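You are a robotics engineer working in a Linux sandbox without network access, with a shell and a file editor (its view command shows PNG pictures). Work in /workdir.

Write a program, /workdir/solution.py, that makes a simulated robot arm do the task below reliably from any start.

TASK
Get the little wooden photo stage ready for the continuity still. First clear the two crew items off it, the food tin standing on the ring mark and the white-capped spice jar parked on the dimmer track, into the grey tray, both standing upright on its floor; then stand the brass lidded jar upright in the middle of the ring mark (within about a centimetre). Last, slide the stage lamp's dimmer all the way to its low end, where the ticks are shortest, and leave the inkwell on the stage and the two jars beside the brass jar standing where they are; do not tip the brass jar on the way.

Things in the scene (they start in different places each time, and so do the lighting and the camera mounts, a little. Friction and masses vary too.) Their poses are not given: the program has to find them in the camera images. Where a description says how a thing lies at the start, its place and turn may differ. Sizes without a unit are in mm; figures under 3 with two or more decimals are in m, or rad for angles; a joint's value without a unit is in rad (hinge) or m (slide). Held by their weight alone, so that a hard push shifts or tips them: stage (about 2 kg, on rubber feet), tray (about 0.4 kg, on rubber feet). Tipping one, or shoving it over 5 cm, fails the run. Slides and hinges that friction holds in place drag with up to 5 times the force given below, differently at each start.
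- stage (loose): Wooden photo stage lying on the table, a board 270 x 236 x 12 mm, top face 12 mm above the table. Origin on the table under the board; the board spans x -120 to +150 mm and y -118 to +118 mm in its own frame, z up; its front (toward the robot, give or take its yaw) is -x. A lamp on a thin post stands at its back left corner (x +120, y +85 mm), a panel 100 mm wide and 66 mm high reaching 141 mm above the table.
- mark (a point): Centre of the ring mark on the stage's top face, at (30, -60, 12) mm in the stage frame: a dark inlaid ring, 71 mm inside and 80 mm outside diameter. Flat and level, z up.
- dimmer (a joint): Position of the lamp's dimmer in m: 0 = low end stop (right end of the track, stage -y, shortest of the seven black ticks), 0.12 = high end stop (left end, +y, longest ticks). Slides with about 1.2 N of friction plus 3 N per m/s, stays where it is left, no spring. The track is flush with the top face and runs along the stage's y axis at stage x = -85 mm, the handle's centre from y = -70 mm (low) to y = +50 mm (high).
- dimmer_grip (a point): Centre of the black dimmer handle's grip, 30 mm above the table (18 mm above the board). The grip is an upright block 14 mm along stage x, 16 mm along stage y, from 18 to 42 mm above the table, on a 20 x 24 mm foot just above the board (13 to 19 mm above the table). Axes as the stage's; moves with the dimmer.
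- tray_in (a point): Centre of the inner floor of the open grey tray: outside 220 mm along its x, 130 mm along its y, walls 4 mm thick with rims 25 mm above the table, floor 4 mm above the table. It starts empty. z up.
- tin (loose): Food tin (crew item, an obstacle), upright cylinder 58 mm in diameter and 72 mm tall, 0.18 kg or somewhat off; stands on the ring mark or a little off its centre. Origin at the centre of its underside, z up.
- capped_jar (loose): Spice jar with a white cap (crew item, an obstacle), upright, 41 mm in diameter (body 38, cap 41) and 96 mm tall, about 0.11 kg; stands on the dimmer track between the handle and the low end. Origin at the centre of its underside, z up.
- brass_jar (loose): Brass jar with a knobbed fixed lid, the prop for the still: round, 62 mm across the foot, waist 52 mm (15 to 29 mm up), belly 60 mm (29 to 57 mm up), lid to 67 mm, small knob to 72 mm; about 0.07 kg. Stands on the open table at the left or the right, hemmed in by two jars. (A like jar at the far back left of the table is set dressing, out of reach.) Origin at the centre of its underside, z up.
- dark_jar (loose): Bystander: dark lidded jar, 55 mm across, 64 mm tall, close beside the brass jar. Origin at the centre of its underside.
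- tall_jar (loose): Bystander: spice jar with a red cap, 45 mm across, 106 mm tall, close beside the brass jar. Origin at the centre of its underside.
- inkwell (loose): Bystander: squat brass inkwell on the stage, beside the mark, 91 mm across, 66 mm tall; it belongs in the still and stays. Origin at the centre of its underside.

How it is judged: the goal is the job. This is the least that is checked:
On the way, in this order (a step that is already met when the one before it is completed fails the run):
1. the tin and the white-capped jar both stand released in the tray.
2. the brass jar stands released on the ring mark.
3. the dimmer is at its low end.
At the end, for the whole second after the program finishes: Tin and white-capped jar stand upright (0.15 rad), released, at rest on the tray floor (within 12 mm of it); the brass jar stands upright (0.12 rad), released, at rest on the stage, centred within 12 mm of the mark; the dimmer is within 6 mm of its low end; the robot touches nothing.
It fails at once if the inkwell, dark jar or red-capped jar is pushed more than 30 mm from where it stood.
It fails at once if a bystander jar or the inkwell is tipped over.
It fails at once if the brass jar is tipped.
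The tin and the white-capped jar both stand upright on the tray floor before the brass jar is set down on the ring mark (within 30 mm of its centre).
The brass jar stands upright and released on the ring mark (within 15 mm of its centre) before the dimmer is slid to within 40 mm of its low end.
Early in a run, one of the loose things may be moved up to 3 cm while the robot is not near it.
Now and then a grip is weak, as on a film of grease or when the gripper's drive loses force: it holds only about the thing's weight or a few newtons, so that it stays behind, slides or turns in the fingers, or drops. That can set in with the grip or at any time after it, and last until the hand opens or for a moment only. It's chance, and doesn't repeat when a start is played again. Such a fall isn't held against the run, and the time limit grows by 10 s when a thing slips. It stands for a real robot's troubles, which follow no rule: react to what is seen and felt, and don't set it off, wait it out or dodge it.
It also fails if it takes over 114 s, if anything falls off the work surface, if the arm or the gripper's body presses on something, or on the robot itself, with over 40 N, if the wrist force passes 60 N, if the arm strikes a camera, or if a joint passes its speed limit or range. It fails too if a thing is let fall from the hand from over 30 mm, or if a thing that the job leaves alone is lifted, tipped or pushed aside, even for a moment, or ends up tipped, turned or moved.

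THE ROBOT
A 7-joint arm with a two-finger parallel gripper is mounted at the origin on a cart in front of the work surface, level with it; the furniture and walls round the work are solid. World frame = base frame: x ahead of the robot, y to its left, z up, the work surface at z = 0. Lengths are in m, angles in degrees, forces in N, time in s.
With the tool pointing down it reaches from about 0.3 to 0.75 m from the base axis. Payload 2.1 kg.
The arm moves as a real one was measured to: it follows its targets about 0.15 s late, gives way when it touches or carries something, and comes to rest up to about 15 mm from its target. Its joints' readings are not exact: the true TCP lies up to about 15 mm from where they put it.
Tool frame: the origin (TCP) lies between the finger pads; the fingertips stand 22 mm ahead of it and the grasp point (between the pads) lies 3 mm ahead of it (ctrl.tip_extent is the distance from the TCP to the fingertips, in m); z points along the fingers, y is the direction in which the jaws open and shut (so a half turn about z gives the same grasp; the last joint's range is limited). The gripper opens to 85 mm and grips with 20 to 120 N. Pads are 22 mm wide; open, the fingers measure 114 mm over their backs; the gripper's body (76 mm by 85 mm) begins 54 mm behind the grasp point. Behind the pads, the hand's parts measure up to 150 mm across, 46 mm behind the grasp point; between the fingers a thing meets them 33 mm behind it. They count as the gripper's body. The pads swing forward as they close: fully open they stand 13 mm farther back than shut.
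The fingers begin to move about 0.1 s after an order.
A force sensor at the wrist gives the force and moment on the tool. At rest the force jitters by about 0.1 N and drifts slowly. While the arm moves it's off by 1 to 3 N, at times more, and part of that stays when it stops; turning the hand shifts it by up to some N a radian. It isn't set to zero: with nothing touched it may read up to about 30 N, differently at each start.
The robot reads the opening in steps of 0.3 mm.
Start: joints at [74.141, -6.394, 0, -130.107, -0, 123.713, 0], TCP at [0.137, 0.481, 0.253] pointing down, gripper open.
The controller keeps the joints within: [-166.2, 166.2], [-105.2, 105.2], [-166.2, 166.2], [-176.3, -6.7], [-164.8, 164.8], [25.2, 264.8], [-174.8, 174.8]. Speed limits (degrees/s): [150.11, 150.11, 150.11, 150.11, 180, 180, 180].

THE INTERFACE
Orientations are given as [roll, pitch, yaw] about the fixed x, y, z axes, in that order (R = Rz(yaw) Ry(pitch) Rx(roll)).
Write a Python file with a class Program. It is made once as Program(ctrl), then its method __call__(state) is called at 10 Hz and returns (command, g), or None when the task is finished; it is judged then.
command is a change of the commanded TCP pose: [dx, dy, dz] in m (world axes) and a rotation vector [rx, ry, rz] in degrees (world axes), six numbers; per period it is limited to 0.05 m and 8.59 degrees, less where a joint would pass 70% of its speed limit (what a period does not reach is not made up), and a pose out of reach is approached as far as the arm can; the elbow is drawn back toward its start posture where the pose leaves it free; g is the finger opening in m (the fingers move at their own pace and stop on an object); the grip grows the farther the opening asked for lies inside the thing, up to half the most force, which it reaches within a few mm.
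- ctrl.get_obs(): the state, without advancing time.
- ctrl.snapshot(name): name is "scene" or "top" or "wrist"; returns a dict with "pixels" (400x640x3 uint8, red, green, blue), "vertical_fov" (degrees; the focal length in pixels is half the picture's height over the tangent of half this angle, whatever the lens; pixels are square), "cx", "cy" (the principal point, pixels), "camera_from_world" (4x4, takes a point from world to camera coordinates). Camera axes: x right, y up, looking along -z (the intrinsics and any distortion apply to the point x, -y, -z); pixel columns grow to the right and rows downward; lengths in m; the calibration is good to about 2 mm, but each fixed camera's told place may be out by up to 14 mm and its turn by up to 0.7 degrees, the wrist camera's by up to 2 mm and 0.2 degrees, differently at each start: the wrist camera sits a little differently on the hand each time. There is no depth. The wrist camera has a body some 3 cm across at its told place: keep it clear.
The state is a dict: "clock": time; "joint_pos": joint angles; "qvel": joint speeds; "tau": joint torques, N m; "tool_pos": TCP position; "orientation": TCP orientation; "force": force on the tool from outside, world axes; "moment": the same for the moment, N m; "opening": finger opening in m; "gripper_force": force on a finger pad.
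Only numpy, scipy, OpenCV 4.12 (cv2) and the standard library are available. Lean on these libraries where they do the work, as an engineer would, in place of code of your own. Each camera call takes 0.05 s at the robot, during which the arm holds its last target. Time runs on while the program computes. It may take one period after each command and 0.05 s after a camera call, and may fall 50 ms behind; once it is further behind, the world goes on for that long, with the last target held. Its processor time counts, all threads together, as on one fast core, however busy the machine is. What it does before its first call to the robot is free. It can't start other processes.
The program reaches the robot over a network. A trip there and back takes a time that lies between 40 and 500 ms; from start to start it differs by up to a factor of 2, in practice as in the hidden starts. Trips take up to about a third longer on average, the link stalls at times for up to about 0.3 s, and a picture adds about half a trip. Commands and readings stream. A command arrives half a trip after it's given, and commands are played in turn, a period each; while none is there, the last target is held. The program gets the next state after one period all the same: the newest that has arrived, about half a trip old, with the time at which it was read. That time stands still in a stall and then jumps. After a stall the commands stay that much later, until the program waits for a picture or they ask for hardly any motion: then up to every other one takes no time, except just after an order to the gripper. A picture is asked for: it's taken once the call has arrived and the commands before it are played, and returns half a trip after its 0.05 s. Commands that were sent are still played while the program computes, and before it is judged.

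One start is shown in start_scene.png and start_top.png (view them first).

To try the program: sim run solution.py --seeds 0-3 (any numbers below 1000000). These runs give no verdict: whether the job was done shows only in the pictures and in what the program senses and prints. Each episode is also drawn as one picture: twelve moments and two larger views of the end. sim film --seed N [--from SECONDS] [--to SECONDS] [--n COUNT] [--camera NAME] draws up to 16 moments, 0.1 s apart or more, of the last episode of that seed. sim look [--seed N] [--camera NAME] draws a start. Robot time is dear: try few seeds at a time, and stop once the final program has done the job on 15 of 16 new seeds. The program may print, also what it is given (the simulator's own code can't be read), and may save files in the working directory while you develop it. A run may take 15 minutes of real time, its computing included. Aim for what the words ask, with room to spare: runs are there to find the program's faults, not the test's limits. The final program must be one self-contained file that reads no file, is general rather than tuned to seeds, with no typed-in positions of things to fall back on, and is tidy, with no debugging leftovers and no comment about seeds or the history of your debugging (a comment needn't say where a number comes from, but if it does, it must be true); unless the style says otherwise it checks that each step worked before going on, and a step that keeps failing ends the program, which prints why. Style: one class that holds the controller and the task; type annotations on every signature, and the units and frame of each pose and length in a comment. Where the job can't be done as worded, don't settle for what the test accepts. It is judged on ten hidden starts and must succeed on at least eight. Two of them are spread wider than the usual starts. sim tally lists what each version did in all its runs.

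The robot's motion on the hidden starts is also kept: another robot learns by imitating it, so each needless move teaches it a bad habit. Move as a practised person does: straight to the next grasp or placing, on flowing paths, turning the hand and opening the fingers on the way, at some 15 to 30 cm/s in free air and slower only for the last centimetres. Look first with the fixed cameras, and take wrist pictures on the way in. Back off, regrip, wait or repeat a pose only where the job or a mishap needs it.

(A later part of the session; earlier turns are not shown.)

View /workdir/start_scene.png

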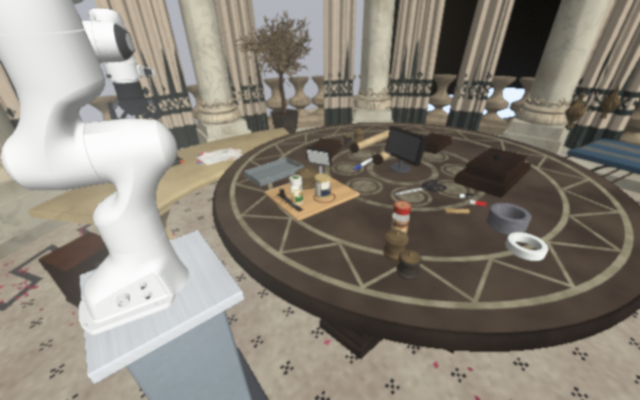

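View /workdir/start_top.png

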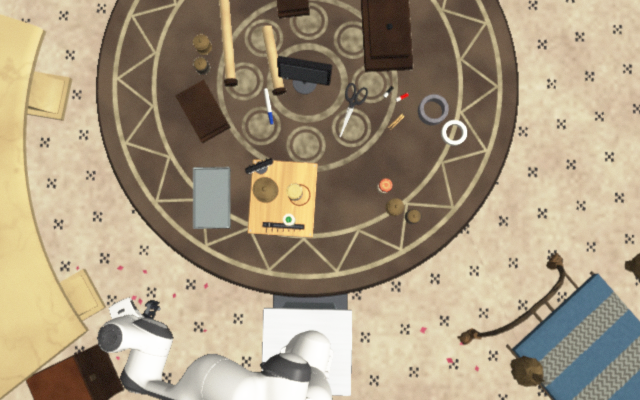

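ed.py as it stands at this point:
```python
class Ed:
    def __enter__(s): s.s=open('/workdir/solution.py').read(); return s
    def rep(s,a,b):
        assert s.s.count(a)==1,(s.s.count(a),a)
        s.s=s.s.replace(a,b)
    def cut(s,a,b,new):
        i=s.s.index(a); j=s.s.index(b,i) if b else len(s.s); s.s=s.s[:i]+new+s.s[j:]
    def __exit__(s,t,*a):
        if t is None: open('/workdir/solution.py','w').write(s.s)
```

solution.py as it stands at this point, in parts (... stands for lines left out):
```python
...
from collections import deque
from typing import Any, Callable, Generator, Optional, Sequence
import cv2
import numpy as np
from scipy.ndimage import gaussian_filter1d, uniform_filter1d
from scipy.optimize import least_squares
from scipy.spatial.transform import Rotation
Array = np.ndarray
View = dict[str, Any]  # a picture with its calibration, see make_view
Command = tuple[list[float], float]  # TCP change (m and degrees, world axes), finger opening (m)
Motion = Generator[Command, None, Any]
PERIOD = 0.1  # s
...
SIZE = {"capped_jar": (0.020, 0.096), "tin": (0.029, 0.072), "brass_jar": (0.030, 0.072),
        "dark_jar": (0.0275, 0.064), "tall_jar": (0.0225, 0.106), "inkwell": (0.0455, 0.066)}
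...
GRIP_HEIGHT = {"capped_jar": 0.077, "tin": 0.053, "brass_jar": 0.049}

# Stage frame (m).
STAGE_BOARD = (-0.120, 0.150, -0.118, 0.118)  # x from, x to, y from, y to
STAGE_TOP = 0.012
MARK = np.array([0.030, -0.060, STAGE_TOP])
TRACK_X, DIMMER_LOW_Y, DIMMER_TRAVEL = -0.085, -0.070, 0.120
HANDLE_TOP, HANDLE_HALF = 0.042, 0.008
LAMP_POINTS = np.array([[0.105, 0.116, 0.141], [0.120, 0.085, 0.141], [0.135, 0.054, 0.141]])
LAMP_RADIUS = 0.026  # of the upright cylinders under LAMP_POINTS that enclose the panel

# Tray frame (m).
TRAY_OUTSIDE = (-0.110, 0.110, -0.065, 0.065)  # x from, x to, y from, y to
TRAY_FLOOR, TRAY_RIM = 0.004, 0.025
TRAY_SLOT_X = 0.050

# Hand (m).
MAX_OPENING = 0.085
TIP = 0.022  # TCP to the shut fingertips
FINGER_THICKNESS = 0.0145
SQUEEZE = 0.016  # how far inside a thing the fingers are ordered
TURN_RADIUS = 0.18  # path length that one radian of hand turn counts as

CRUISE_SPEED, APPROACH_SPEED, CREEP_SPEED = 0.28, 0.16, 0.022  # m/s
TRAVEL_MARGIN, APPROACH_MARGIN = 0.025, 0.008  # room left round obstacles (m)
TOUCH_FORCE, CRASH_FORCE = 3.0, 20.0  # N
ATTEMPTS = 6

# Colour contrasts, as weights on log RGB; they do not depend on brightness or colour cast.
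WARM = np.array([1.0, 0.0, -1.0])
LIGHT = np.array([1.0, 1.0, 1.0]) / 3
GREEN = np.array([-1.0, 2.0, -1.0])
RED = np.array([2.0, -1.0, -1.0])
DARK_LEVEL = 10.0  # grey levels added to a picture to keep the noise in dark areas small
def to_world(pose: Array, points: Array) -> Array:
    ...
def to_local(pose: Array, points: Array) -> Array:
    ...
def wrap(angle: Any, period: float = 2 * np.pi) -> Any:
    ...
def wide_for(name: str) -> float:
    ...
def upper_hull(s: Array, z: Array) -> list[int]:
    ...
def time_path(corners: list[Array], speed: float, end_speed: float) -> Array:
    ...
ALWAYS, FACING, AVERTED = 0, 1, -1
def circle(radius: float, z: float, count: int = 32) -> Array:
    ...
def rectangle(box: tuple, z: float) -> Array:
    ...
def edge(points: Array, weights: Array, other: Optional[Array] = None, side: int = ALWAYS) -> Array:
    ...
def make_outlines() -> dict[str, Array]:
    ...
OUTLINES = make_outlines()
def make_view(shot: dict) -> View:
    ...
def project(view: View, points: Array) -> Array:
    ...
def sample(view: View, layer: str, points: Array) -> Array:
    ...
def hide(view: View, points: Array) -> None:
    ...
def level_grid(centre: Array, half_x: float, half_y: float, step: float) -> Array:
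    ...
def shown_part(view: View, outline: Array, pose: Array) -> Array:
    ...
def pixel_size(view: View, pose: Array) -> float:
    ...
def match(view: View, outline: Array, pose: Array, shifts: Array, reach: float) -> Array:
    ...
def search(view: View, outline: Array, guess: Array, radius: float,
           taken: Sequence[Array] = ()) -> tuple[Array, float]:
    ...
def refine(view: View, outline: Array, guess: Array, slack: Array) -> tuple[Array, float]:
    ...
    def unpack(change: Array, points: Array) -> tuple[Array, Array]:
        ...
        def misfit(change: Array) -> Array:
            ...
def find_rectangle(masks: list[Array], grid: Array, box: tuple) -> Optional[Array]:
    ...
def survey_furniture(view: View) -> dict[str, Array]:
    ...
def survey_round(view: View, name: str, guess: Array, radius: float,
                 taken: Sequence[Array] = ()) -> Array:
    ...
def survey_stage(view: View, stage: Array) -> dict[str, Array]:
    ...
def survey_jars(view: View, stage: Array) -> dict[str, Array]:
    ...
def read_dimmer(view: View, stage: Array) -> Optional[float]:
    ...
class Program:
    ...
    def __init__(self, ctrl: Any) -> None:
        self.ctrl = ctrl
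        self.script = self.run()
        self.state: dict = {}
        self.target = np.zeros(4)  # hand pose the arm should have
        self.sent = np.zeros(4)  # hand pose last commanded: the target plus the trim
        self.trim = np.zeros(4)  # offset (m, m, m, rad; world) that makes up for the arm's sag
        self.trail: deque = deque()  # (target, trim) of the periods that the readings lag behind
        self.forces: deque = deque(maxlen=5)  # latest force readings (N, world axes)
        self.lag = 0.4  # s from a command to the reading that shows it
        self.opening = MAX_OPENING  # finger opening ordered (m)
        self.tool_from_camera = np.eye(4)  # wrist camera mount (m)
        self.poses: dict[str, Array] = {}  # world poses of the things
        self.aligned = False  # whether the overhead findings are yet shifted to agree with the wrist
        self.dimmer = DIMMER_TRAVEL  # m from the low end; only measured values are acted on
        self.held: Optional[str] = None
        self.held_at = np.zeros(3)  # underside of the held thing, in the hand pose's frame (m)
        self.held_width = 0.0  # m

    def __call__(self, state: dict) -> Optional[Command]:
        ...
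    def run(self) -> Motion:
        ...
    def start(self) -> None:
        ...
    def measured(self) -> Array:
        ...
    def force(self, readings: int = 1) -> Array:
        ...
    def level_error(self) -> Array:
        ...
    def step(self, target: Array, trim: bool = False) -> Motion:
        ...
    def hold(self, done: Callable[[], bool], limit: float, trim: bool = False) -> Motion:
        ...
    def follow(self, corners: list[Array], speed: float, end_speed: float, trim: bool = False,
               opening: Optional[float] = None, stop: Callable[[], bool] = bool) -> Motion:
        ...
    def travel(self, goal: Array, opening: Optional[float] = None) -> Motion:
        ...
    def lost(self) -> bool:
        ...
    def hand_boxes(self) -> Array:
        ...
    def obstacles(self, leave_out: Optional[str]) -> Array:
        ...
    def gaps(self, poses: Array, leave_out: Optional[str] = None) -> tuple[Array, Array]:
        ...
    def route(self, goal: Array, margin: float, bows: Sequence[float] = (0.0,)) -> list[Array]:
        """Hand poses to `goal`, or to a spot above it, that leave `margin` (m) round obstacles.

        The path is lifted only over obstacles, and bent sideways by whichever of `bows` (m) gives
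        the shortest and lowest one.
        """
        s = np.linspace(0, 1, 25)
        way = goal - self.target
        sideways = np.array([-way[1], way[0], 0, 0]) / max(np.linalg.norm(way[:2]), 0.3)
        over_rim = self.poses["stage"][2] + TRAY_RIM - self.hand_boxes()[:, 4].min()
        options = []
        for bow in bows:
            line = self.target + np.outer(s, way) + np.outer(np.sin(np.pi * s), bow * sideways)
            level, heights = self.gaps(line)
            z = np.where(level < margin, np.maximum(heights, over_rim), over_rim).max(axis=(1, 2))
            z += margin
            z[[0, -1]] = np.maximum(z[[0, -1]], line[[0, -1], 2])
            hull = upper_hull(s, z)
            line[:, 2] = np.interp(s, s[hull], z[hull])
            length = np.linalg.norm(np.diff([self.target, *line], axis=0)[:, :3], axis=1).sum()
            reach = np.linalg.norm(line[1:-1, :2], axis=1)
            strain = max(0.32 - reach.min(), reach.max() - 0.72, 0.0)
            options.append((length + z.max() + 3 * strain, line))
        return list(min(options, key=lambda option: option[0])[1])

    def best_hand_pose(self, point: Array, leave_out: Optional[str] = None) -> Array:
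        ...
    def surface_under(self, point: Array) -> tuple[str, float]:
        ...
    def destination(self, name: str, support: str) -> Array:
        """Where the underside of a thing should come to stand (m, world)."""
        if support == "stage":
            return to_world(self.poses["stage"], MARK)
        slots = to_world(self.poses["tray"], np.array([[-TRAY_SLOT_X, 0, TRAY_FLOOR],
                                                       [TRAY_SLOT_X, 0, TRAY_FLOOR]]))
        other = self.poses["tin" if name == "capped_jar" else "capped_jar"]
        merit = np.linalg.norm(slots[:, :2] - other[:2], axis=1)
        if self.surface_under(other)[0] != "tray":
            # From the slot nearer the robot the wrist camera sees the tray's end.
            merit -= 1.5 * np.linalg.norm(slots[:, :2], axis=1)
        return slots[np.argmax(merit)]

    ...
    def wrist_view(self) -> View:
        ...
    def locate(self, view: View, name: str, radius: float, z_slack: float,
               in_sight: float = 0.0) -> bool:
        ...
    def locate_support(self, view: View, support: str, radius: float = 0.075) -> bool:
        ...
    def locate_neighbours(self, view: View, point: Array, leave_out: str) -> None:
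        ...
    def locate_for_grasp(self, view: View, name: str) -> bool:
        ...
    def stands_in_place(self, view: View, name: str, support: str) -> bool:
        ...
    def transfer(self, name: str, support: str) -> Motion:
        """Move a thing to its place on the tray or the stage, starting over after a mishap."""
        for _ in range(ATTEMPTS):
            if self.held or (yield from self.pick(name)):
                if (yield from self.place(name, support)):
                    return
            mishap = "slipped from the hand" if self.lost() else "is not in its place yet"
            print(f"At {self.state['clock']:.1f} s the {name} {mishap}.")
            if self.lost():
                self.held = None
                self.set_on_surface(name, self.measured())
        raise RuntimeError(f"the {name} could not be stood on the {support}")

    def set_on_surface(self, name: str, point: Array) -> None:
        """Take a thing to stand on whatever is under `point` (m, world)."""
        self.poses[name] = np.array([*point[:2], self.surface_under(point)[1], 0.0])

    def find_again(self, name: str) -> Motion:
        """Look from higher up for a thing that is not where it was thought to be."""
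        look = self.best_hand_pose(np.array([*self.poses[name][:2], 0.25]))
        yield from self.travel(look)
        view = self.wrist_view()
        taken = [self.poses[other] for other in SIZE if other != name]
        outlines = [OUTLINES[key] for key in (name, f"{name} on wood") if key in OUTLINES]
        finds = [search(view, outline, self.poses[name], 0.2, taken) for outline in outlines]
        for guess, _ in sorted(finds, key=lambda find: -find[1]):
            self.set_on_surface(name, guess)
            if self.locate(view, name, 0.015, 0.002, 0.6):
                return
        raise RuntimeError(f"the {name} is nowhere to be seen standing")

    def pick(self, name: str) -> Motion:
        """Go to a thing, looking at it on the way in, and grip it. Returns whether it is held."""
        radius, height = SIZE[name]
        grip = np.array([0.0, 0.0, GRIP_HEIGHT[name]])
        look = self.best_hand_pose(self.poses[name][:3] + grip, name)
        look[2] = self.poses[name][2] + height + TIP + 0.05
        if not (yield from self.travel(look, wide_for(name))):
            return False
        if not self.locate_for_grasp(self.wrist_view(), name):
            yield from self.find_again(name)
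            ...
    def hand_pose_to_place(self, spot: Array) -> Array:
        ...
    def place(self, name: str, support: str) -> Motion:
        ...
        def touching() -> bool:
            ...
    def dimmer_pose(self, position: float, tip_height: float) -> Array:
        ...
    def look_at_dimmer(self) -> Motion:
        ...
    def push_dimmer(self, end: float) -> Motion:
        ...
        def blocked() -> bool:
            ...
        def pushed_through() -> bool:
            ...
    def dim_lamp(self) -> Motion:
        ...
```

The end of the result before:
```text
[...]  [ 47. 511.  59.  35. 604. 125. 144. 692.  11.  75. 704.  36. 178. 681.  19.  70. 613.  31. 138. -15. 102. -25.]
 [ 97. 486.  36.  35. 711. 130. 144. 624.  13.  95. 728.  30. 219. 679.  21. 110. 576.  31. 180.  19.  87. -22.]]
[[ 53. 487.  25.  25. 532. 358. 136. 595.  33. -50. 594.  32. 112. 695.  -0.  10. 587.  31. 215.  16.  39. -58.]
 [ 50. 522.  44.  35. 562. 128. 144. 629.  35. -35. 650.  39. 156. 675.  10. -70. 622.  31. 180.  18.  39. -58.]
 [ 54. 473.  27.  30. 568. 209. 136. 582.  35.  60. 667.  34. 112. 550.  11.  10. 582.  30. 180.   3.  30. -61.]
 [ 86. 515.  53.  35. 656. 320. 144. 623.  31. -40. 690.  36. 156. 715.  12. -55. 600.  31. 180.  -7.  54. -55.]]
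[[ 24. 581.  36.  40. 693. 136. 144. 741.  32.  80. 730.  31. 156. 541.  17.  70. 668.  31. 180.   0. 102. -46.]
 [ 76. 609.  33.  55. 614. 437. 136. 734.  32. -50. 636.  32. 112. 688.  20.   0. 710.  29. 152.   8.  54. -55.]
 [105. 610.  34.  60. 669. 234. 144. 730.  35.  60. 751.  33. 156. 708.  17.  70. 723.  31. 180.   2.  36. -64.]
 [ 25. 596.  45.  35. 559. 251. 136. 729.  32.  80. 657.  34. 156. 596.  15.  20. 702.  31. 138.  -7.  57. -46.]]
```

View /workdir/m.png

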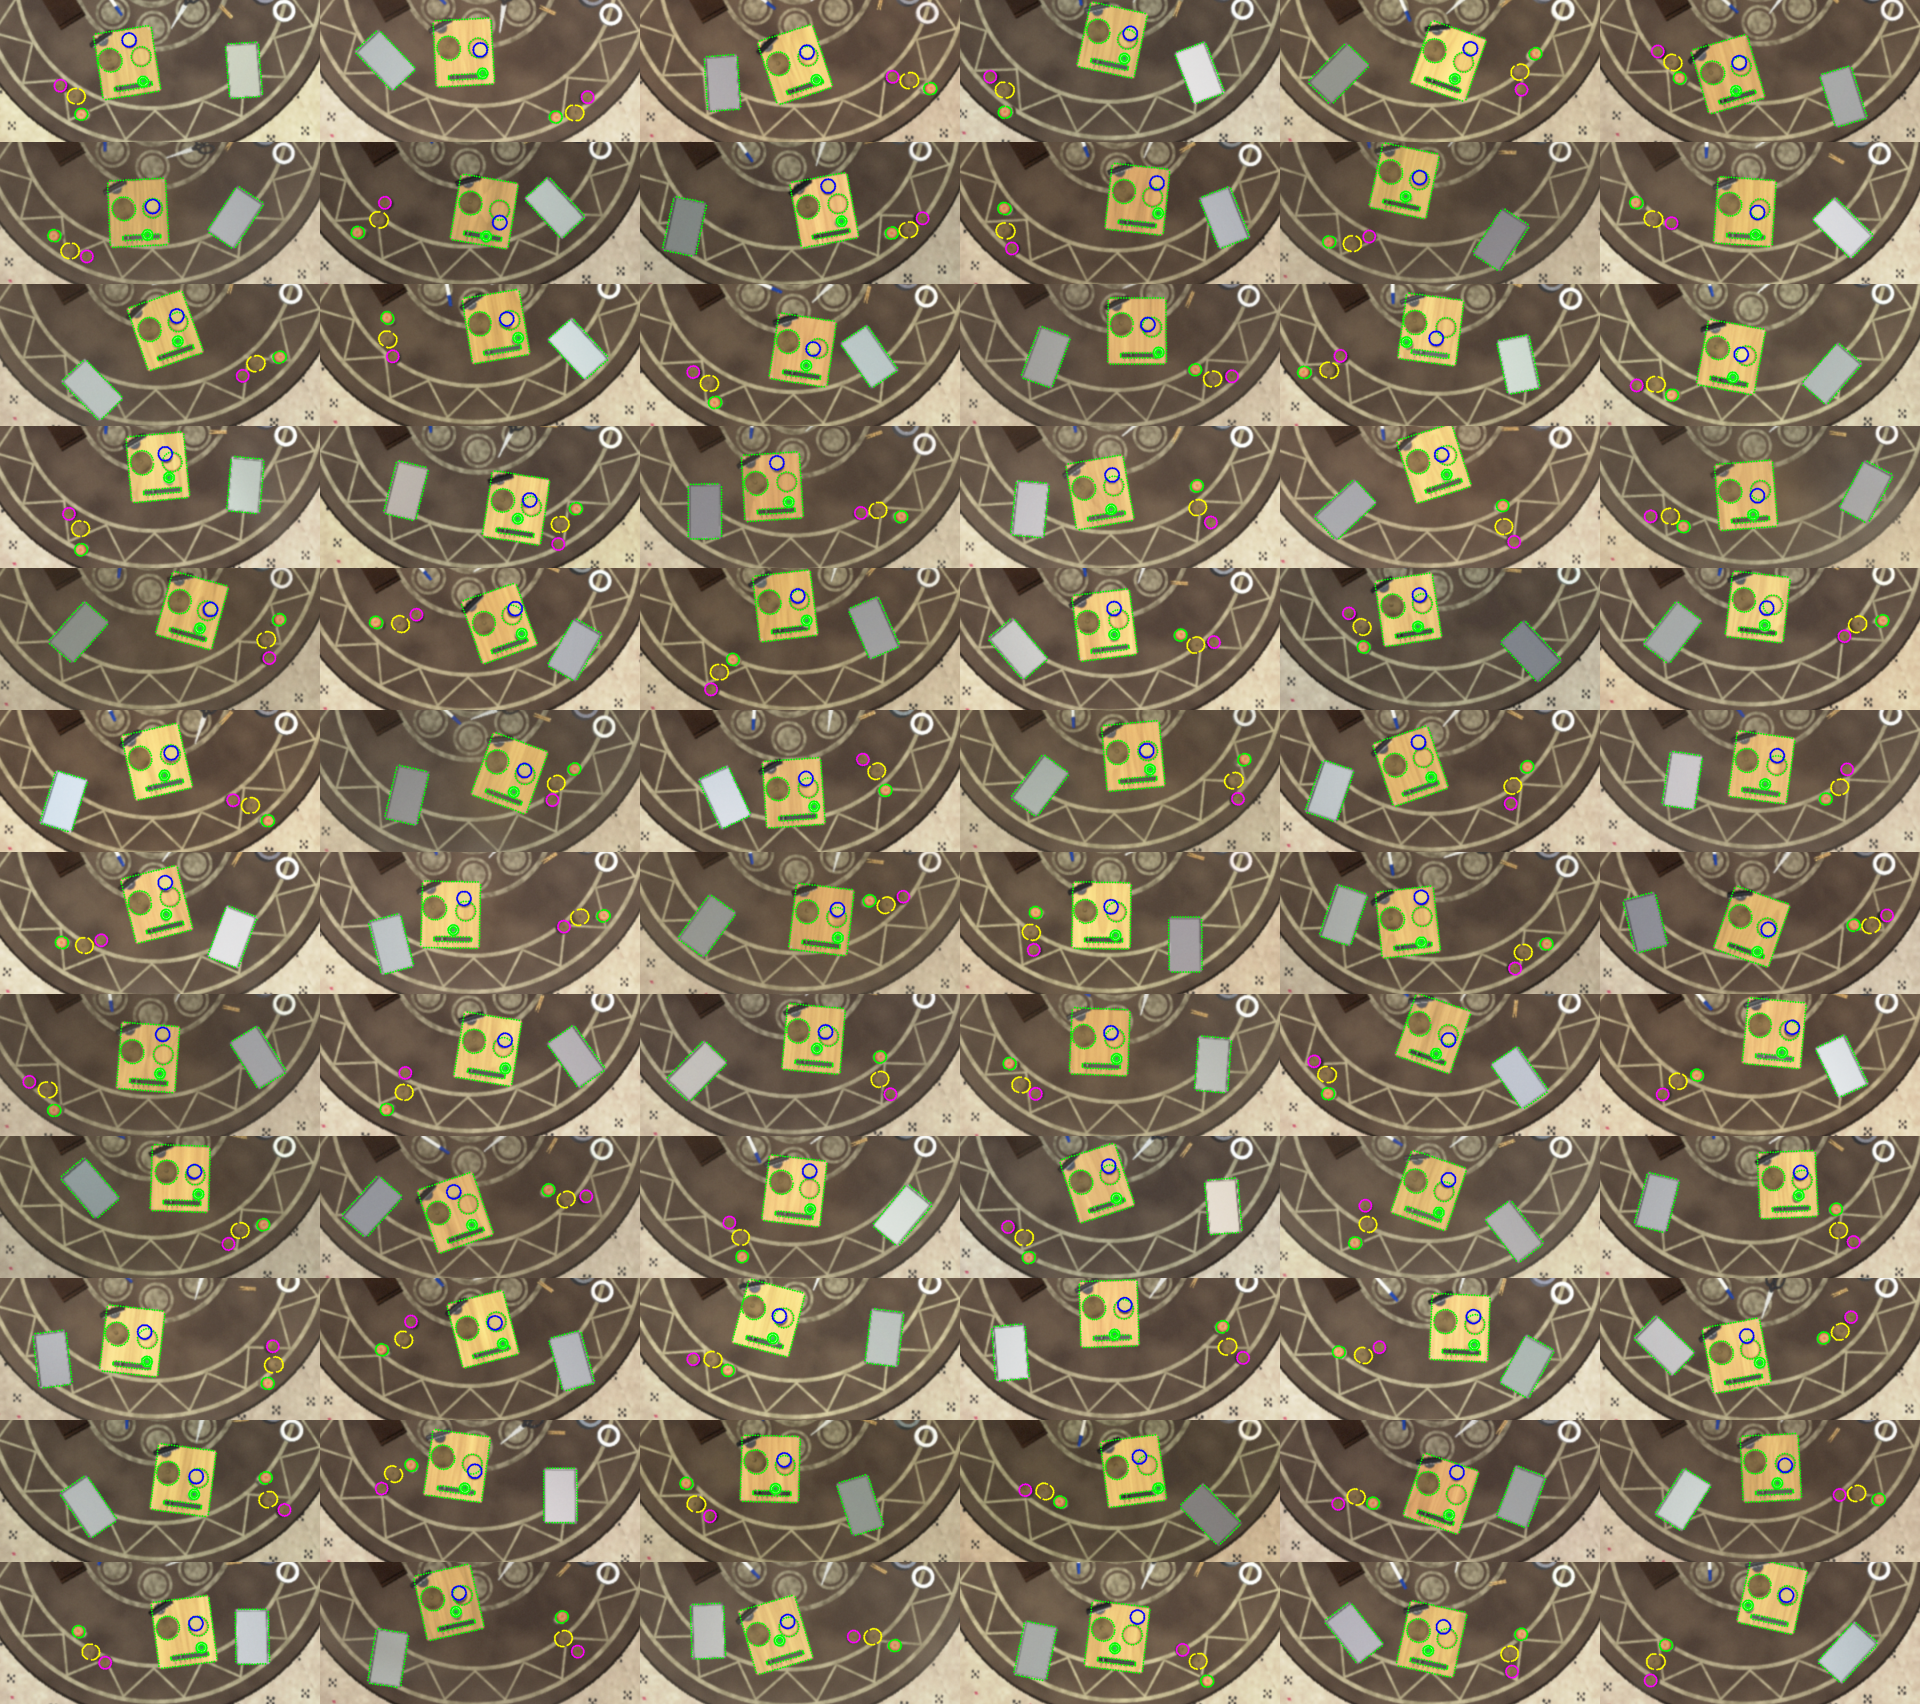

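```bash
cd /workdir; cat > t8.py <<'E'
import pickle,cv2,numpy as np
import solution as S
log,sn=pickle.load(open('data/probe0.pkl','rb'));top=sn[0][1]
A=[0,0]
for i in range(120):
    v=S.make_view(dict(top,pixels=cv2.imread(f'tops/{i}.png')[...,::-1].copy()));q=S.survey_furniture(v)['stage']
    for k,z in enumerate((.141,.09)): A[k]=A[k]+S.sample(v,'colour',S.to_world(q,S.level_grid(np.array([.12,.085,z]),.08,.08,.00025)))/120
o=[]
for a in A:
    a=np.clip(a[...,::-1]*1.5,0,255).astype(np.uint8).copy()
    for k in range(0,641,80): cv2.line(a,(k,0),(k,640),(0,200,0),1);cv2.line(a,(0,k),(640,k),(0,200,0),1)
    for p in S.LAMP_POINTS: cv2.circle(a,(int(320+(p[1]-.085)*4000),int(320+(p[0]-.12)*4000)),int(S.LAMP_RADIUS*4000),(0,0,255),1)
    o.append(a)
L=pickle.load(open('data/run3.pkl','rb'));n,d,st,poses,*_=L['shots'][6];v=S.make_view(d);im=d['pixels'][...,::-1].copy();q=poses['stage']
o.append(cv2.resize(im[0:200,440:640],(641,641)))
cv2.imwrite('m.png',np.hstack(o))
def back(uv,z):
    P=v['projection'];r=np.linalg.solve(P[:,:3],[*uv,1]);return S.to_local(q,v['eye']+r*(z+q[2]-v['eye'][2])/r[2]).round(3)
for uv in((567,152),(620,168),(638,165)): print(uv,[back(uv,z) for z in(.08,.141)])
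E
python3 t8.py
```

View /workdir/m.png

```text
(567, 152) [array([0.143, 0.041, 0.08 ]), array([0.097, 0.031, 0.141])]
(620, 168) [array([0.178, 0.047, 0.08 ]), array([0.12 , 0.035, 0.141])]
(638, 165) [array([0.186, 0.053, 0.08 ]), array([0.126, 0.039, 0.141])]
```

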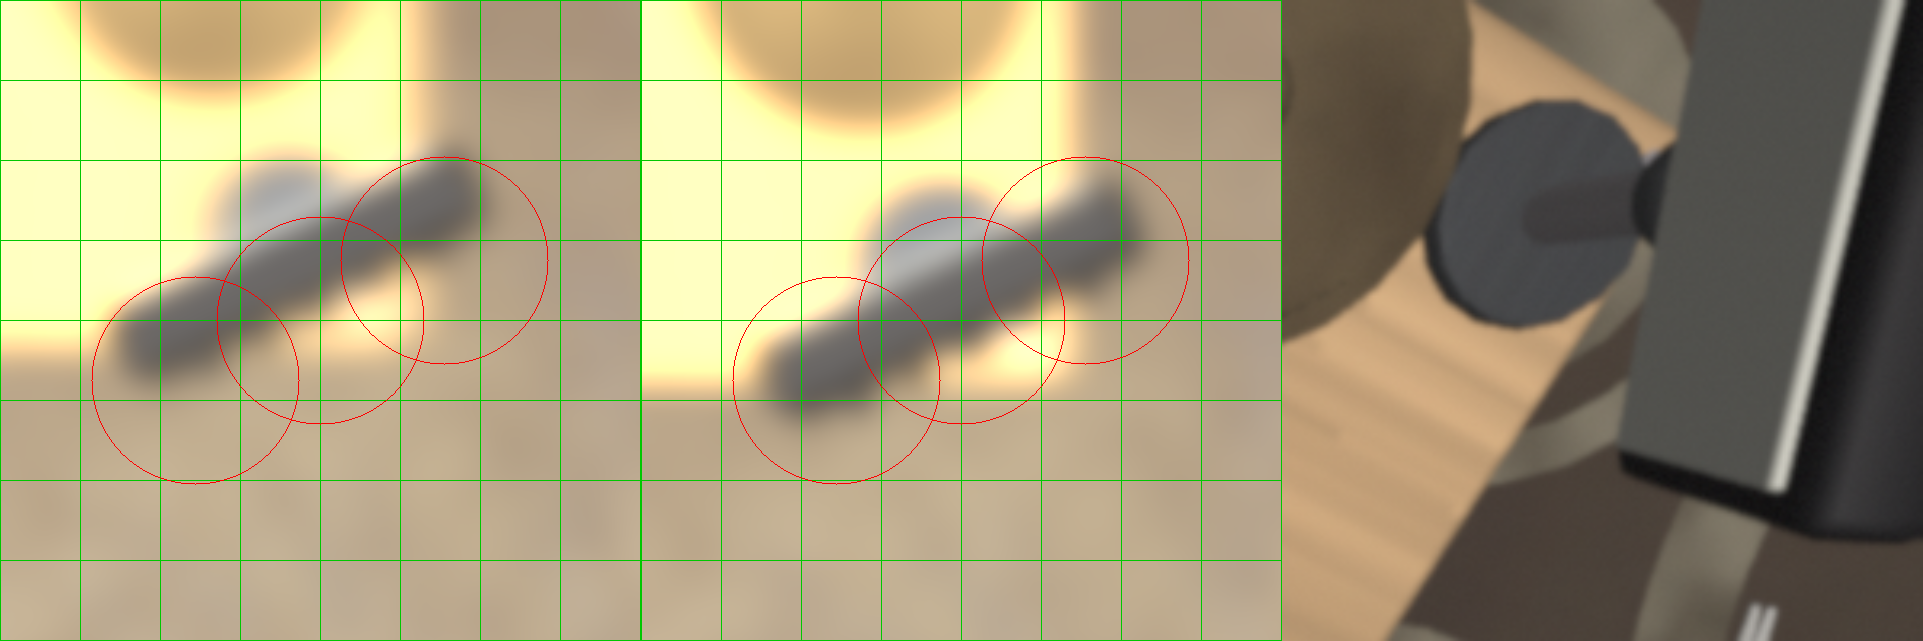

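```bash
cd /workdir; python3 - <<'E'
from ed import Ed
with Ed() as e:
    e.cut("LAMP_POINTS =","\n# Tray frame",'''LAMP_POINTS = np.array([0.113, 0.081, 0.141]) + np.outer(range(-2, 3), [-0.0084, 0.0181, 0.0])
LAMP_RADIUS = 0.018  # of the upright cylinders under LAMP_POINTS that enclose the panel
''')
    e.cut('''        slots = to_world(self.poses["tray"], np.array([[-TRAY''','''        other = self.poses''','''        tray = self.poses["tray"]
        slots = to_world(tray, np.array([[-TRAY_SLOT_X, 0, TRAY_FLOOR], [TRAY_SLOT_X, 0, TRAY_FLOOR]]))
        too_far = np.clip(np.linalg.norm(slots[:, :2], axis=1).max() - EASY_REACH, 0.0, 0.02)
        slots[:, :2] -= too_far * tray[:2] / np.linalg.norm(tray[:2])
''')
    e.rep("ATTEMPTS = 6","EASY_REACH = 0.72  # from the base axis (m)\nATTEMPTS = 6")
    e.rep("reach.max() - 0.72","reach.max() - EASY_REACH")
    e.cut("    def find_again","    def pick(",'''    def find_again(self, name: str) -> Motion:
        """Look from higher up for a thing that is not where it was thought to be."""
        here, origin = self.poses[name][:2], self.picked_from[:2]
        steps = 1 + int(np.linalg.norm(origin - here) / 0.15)
        for spot in np.linspace(here, origin, steps):
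            spot = spot * min(1.0, 0.68 / np.linalg.norm(spot))
            yield from self.travel(self.best_hand_pose(np.array([*spot, 0.25])))
            view = self.wrist_view()
            self.set_on_surface(name, spot)
            taken = [self.poses[other] for other in SIZE if other != name]
            finds = [search(view, OUTLINES[key], self.poses[name], 0.2, taken)
                     for key in (name, f"{name} on wood") if key in OUTLINES]
            for guess, _ in sorted(finds, key=lambda find: -find[1]):
                self.set_on_surface(name, guess)
                if self.locate(view, name, 0.015, 0.002, 0.6):
                    return
        raise RuntimeError(f"the {name} is nowhere to be seen standing")

''')
    e.rep('''        for _ in range(ATTEMPTS):
            if self.held''','''        self.picked_from = self.poses[name].copy()
        for _ in range(ATTEMPTS):
            if self.held''')
    e.rep("        self.held_width = 0.0  # m\n","        self.held_width = 0.0  # m\n        self.picked_from = np.zeros(4)  # world pose at which the thing being moved first stood\n")
E
cat > droptail.py <<'E'

_D=Program
class Program(_D):
    WHEN=__WHEN__
    def __init__(s,c): super().__init__(c); s._n={}; 
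    def __call__(s,st):
        r=super().__call__(st)
        if r is not None and s.held in s.WHEN:
            k=s._n[s.held]=s._n.get(s.held,0)+1
            if 0<=k-s.WHEN[s.held]<2: return r[0],s.held_width+.006
        return r
E
mk(){ cat solution.py devtail.py > dev.py; sed "s/__WHEN__/$1/" droptail.py >> dev.py; }
mk "{'tin':12,'brass_jar':13}"; sim run dev.py --seeds 53,24; mk "{'capped_jar':10}"; sim run dev.py --seeds 36
```

```text
seed 53: ran (35.4 s, 0.34 s of it while the program computed)
  peaks (forces smoothed over 0.04 s; joint_speed as a share of its limit): {'wrist_N': 10.83, 'joint_speed': 0.33}
  printed:
    At 16.9 s the tin slipped from the hand.
    At 31.6 s the brass_jar slipped from the hand.
    Traceback (most recent call last):
      File "/workdir/dev.py", line 919, in __call__
        try: r=super().__call__(st)
               ~~~~~~~~~~~~~~~~^^^^
      File "/workdir/dev.py", line 438, in __call__
        return next(self.script, None)
      File "/workdir/dev.py", line 448, in run
        yield from self.transfer("brass_jar", "stage")
      File "/workdir/dev.py", line 741, in transfer
        if self.held or (yield from self.pick(name)):
                         ^^^^^^^^^^^^^^^^^^^^^^^^^^
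      File "/workdir/dev.py", line 782, in pick
        yield from self.find_again(name)
      File "/workdir/dev.py", line 763, in find_again
        self.set_on_surface(name, spot)
        ~~~~~~~~~~~~~~~~~~~^^^^^^^^^^^^
      File "/workdir/dev.py", line 753, in set_on_surface
        self.poses[name] = np.array([*point[:2], self.surface_under(point)[1], 0.0])
                                                 ~~~~~~~~~~~~~~~~~~^^^^^^^
      File "/workdir/dev.py", line 610, in surface_under
        x, y, _ = to_local(self.poses[name], point[:3])
                  ~~~~~~~~^^^^^^^^^^^^^^^^^^^^^^^^^^^^^
      File "/workdir/dev.py", line 75, in to_local
        return to_world(np.array([0.0, 0.0, 0.0, -pose[3]]), points - pose[:3])
                                                             ~~~~~~~^~~~~~~~~~
    ValueError: operands could not be broadcast together with shapes (2,) (3,) 
    
    log 11 lag 0.48
seed 24: ran (19.58 s, 0.13 s of it while the program computed)
  peaks (forces smoothed over 0.04 s; joint_speed as a share of its limit): {'wrist_N': 7.46, 'joint_speed': 0.45}
  printed:
    At 15.7 s the tin slipped from the hand.
    Traceback (most recent call last):
      File "/workdir/dev.py", line 919, in __call__
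        try: r=super().__call__(st)
               ~~~~~~~~~~~~~~~~^^^^
      File "/workdir/dev.py", line 438, in __call__
        return next(self.script, None)
      File "/workdir/dev.py", line 447, in run
        yield from self.transfer(name, "tray")
      File "/workdir/dev.py", line 741, in transfer
        if self.held or (yield from self.pick(name)):
                         ^^^^^^^^^^^^^^^^^^^^^^^^^^
      File "/workdir/dev.py", line 782, in pick
        yield from self.find_again(name)
      File "/workdir/dev.py", line 763, in find_again
        self.set_on_surface(name, spot)
        ~~~~~~~~~~~~~~~~~~~^^^^^^^^^^^^
      File "/workdir/dev.py", line 753, in set_on_surface
        self.poses[name] = np.array([*point[:2], self.surface_under(point)[1], 0.0])
                                                 ~~~~~~~~~~~~~~~~~~^^^^^^^
      File "/workdir/dev.py", line 610, in surface_under
        x, y, _ = to_local(self.poses[name], point[:3])
                  ~~~~~~~~^^^^^^^^^^^^^^^^^^^^^^^^^^^^^
      File "/workdir/dev.py", line 75, in to_local
        return to_world(np.array([0.0, 0.0, 0.0, -pose[3]]), points - pose[:3])
                                                             ~~~~~~~^~~~~~~~~~
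    ValueError: operands could not be broadcast together with shapes (2,) (3,) 
    
    log 10 lag 0.41
seed 24 drawn, picture: /workdir/pics/film_13_24.png
seed 53 drawn, picture: /workdir/pics/film_13_53.png
2 run
seed 36: ran (11.61 s, 0.06 s of it while the program computed)
  peaks (forces smoothed over 0.04 s; joint_speed as a share of its limit): {'wrist_N': 4.01, 'joint_speed': 0.27}
  printed:
    At 7.6 s the capped_jar slipped from the hand.
    Traceback (most recent call last):
      File "/workdir/dev.py", line 919, in __call__
        try: r=super().__call__(st)
               ~~~~~~~~~~~~~~~~^^^^
      File "/workdir/dev.py", line 438, in __call__
        return next(self.script, None)
      File "/workdir/dev.py", line 447, in run
        yield from self.transfer(name, "tray")
      File "/workdir/dev.py", line 741, in transfer
        if self.held or (yield from self.pick(name)):
                         ^^^^^^^^^^^^^^^^^^^^^^^^^^
      File "/workdir/dev.py", line 782, in pick
        yield from self.find_again(name)
      File "/workdir/dev.py", line 763, in find_again
        self.set_on_surface(name, spot)
        ~~~~~~~~~~~~~~~~~~~^^^^^^^^^^^^
      File "/workdir/dev.py", line 753, in set_on_surface
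        self.poses[name] = np.array([*point[:2], self.surface_under(point)[1], 0.0])
                                                 ~~~~~~~~~~~~~~~~~~^^^^^^^
      File "/workdir/dev.py", line 610, in surface_under
        x, y, _ = to_local(self.poses[name], point[:3])
                  ~~~~~~~~^^^^^^^^^^^^^^^^^^^^^^^^^^^^^
      File "/workdir/dev.py", line 75, in to_local
        return to_world(np.array([0.0, 0.0, 0.0, -pose[3]]), points - pose[:3])
                                                             ~~~~~~~^~~~~~~~~~
    ValueError: operands could not be broadcast together with shapes (2,) (3,) 
    
    log 12 lag 0.5
seed 36 drawn, picture: /workdir/pics/film_14_36.png
1 run
```

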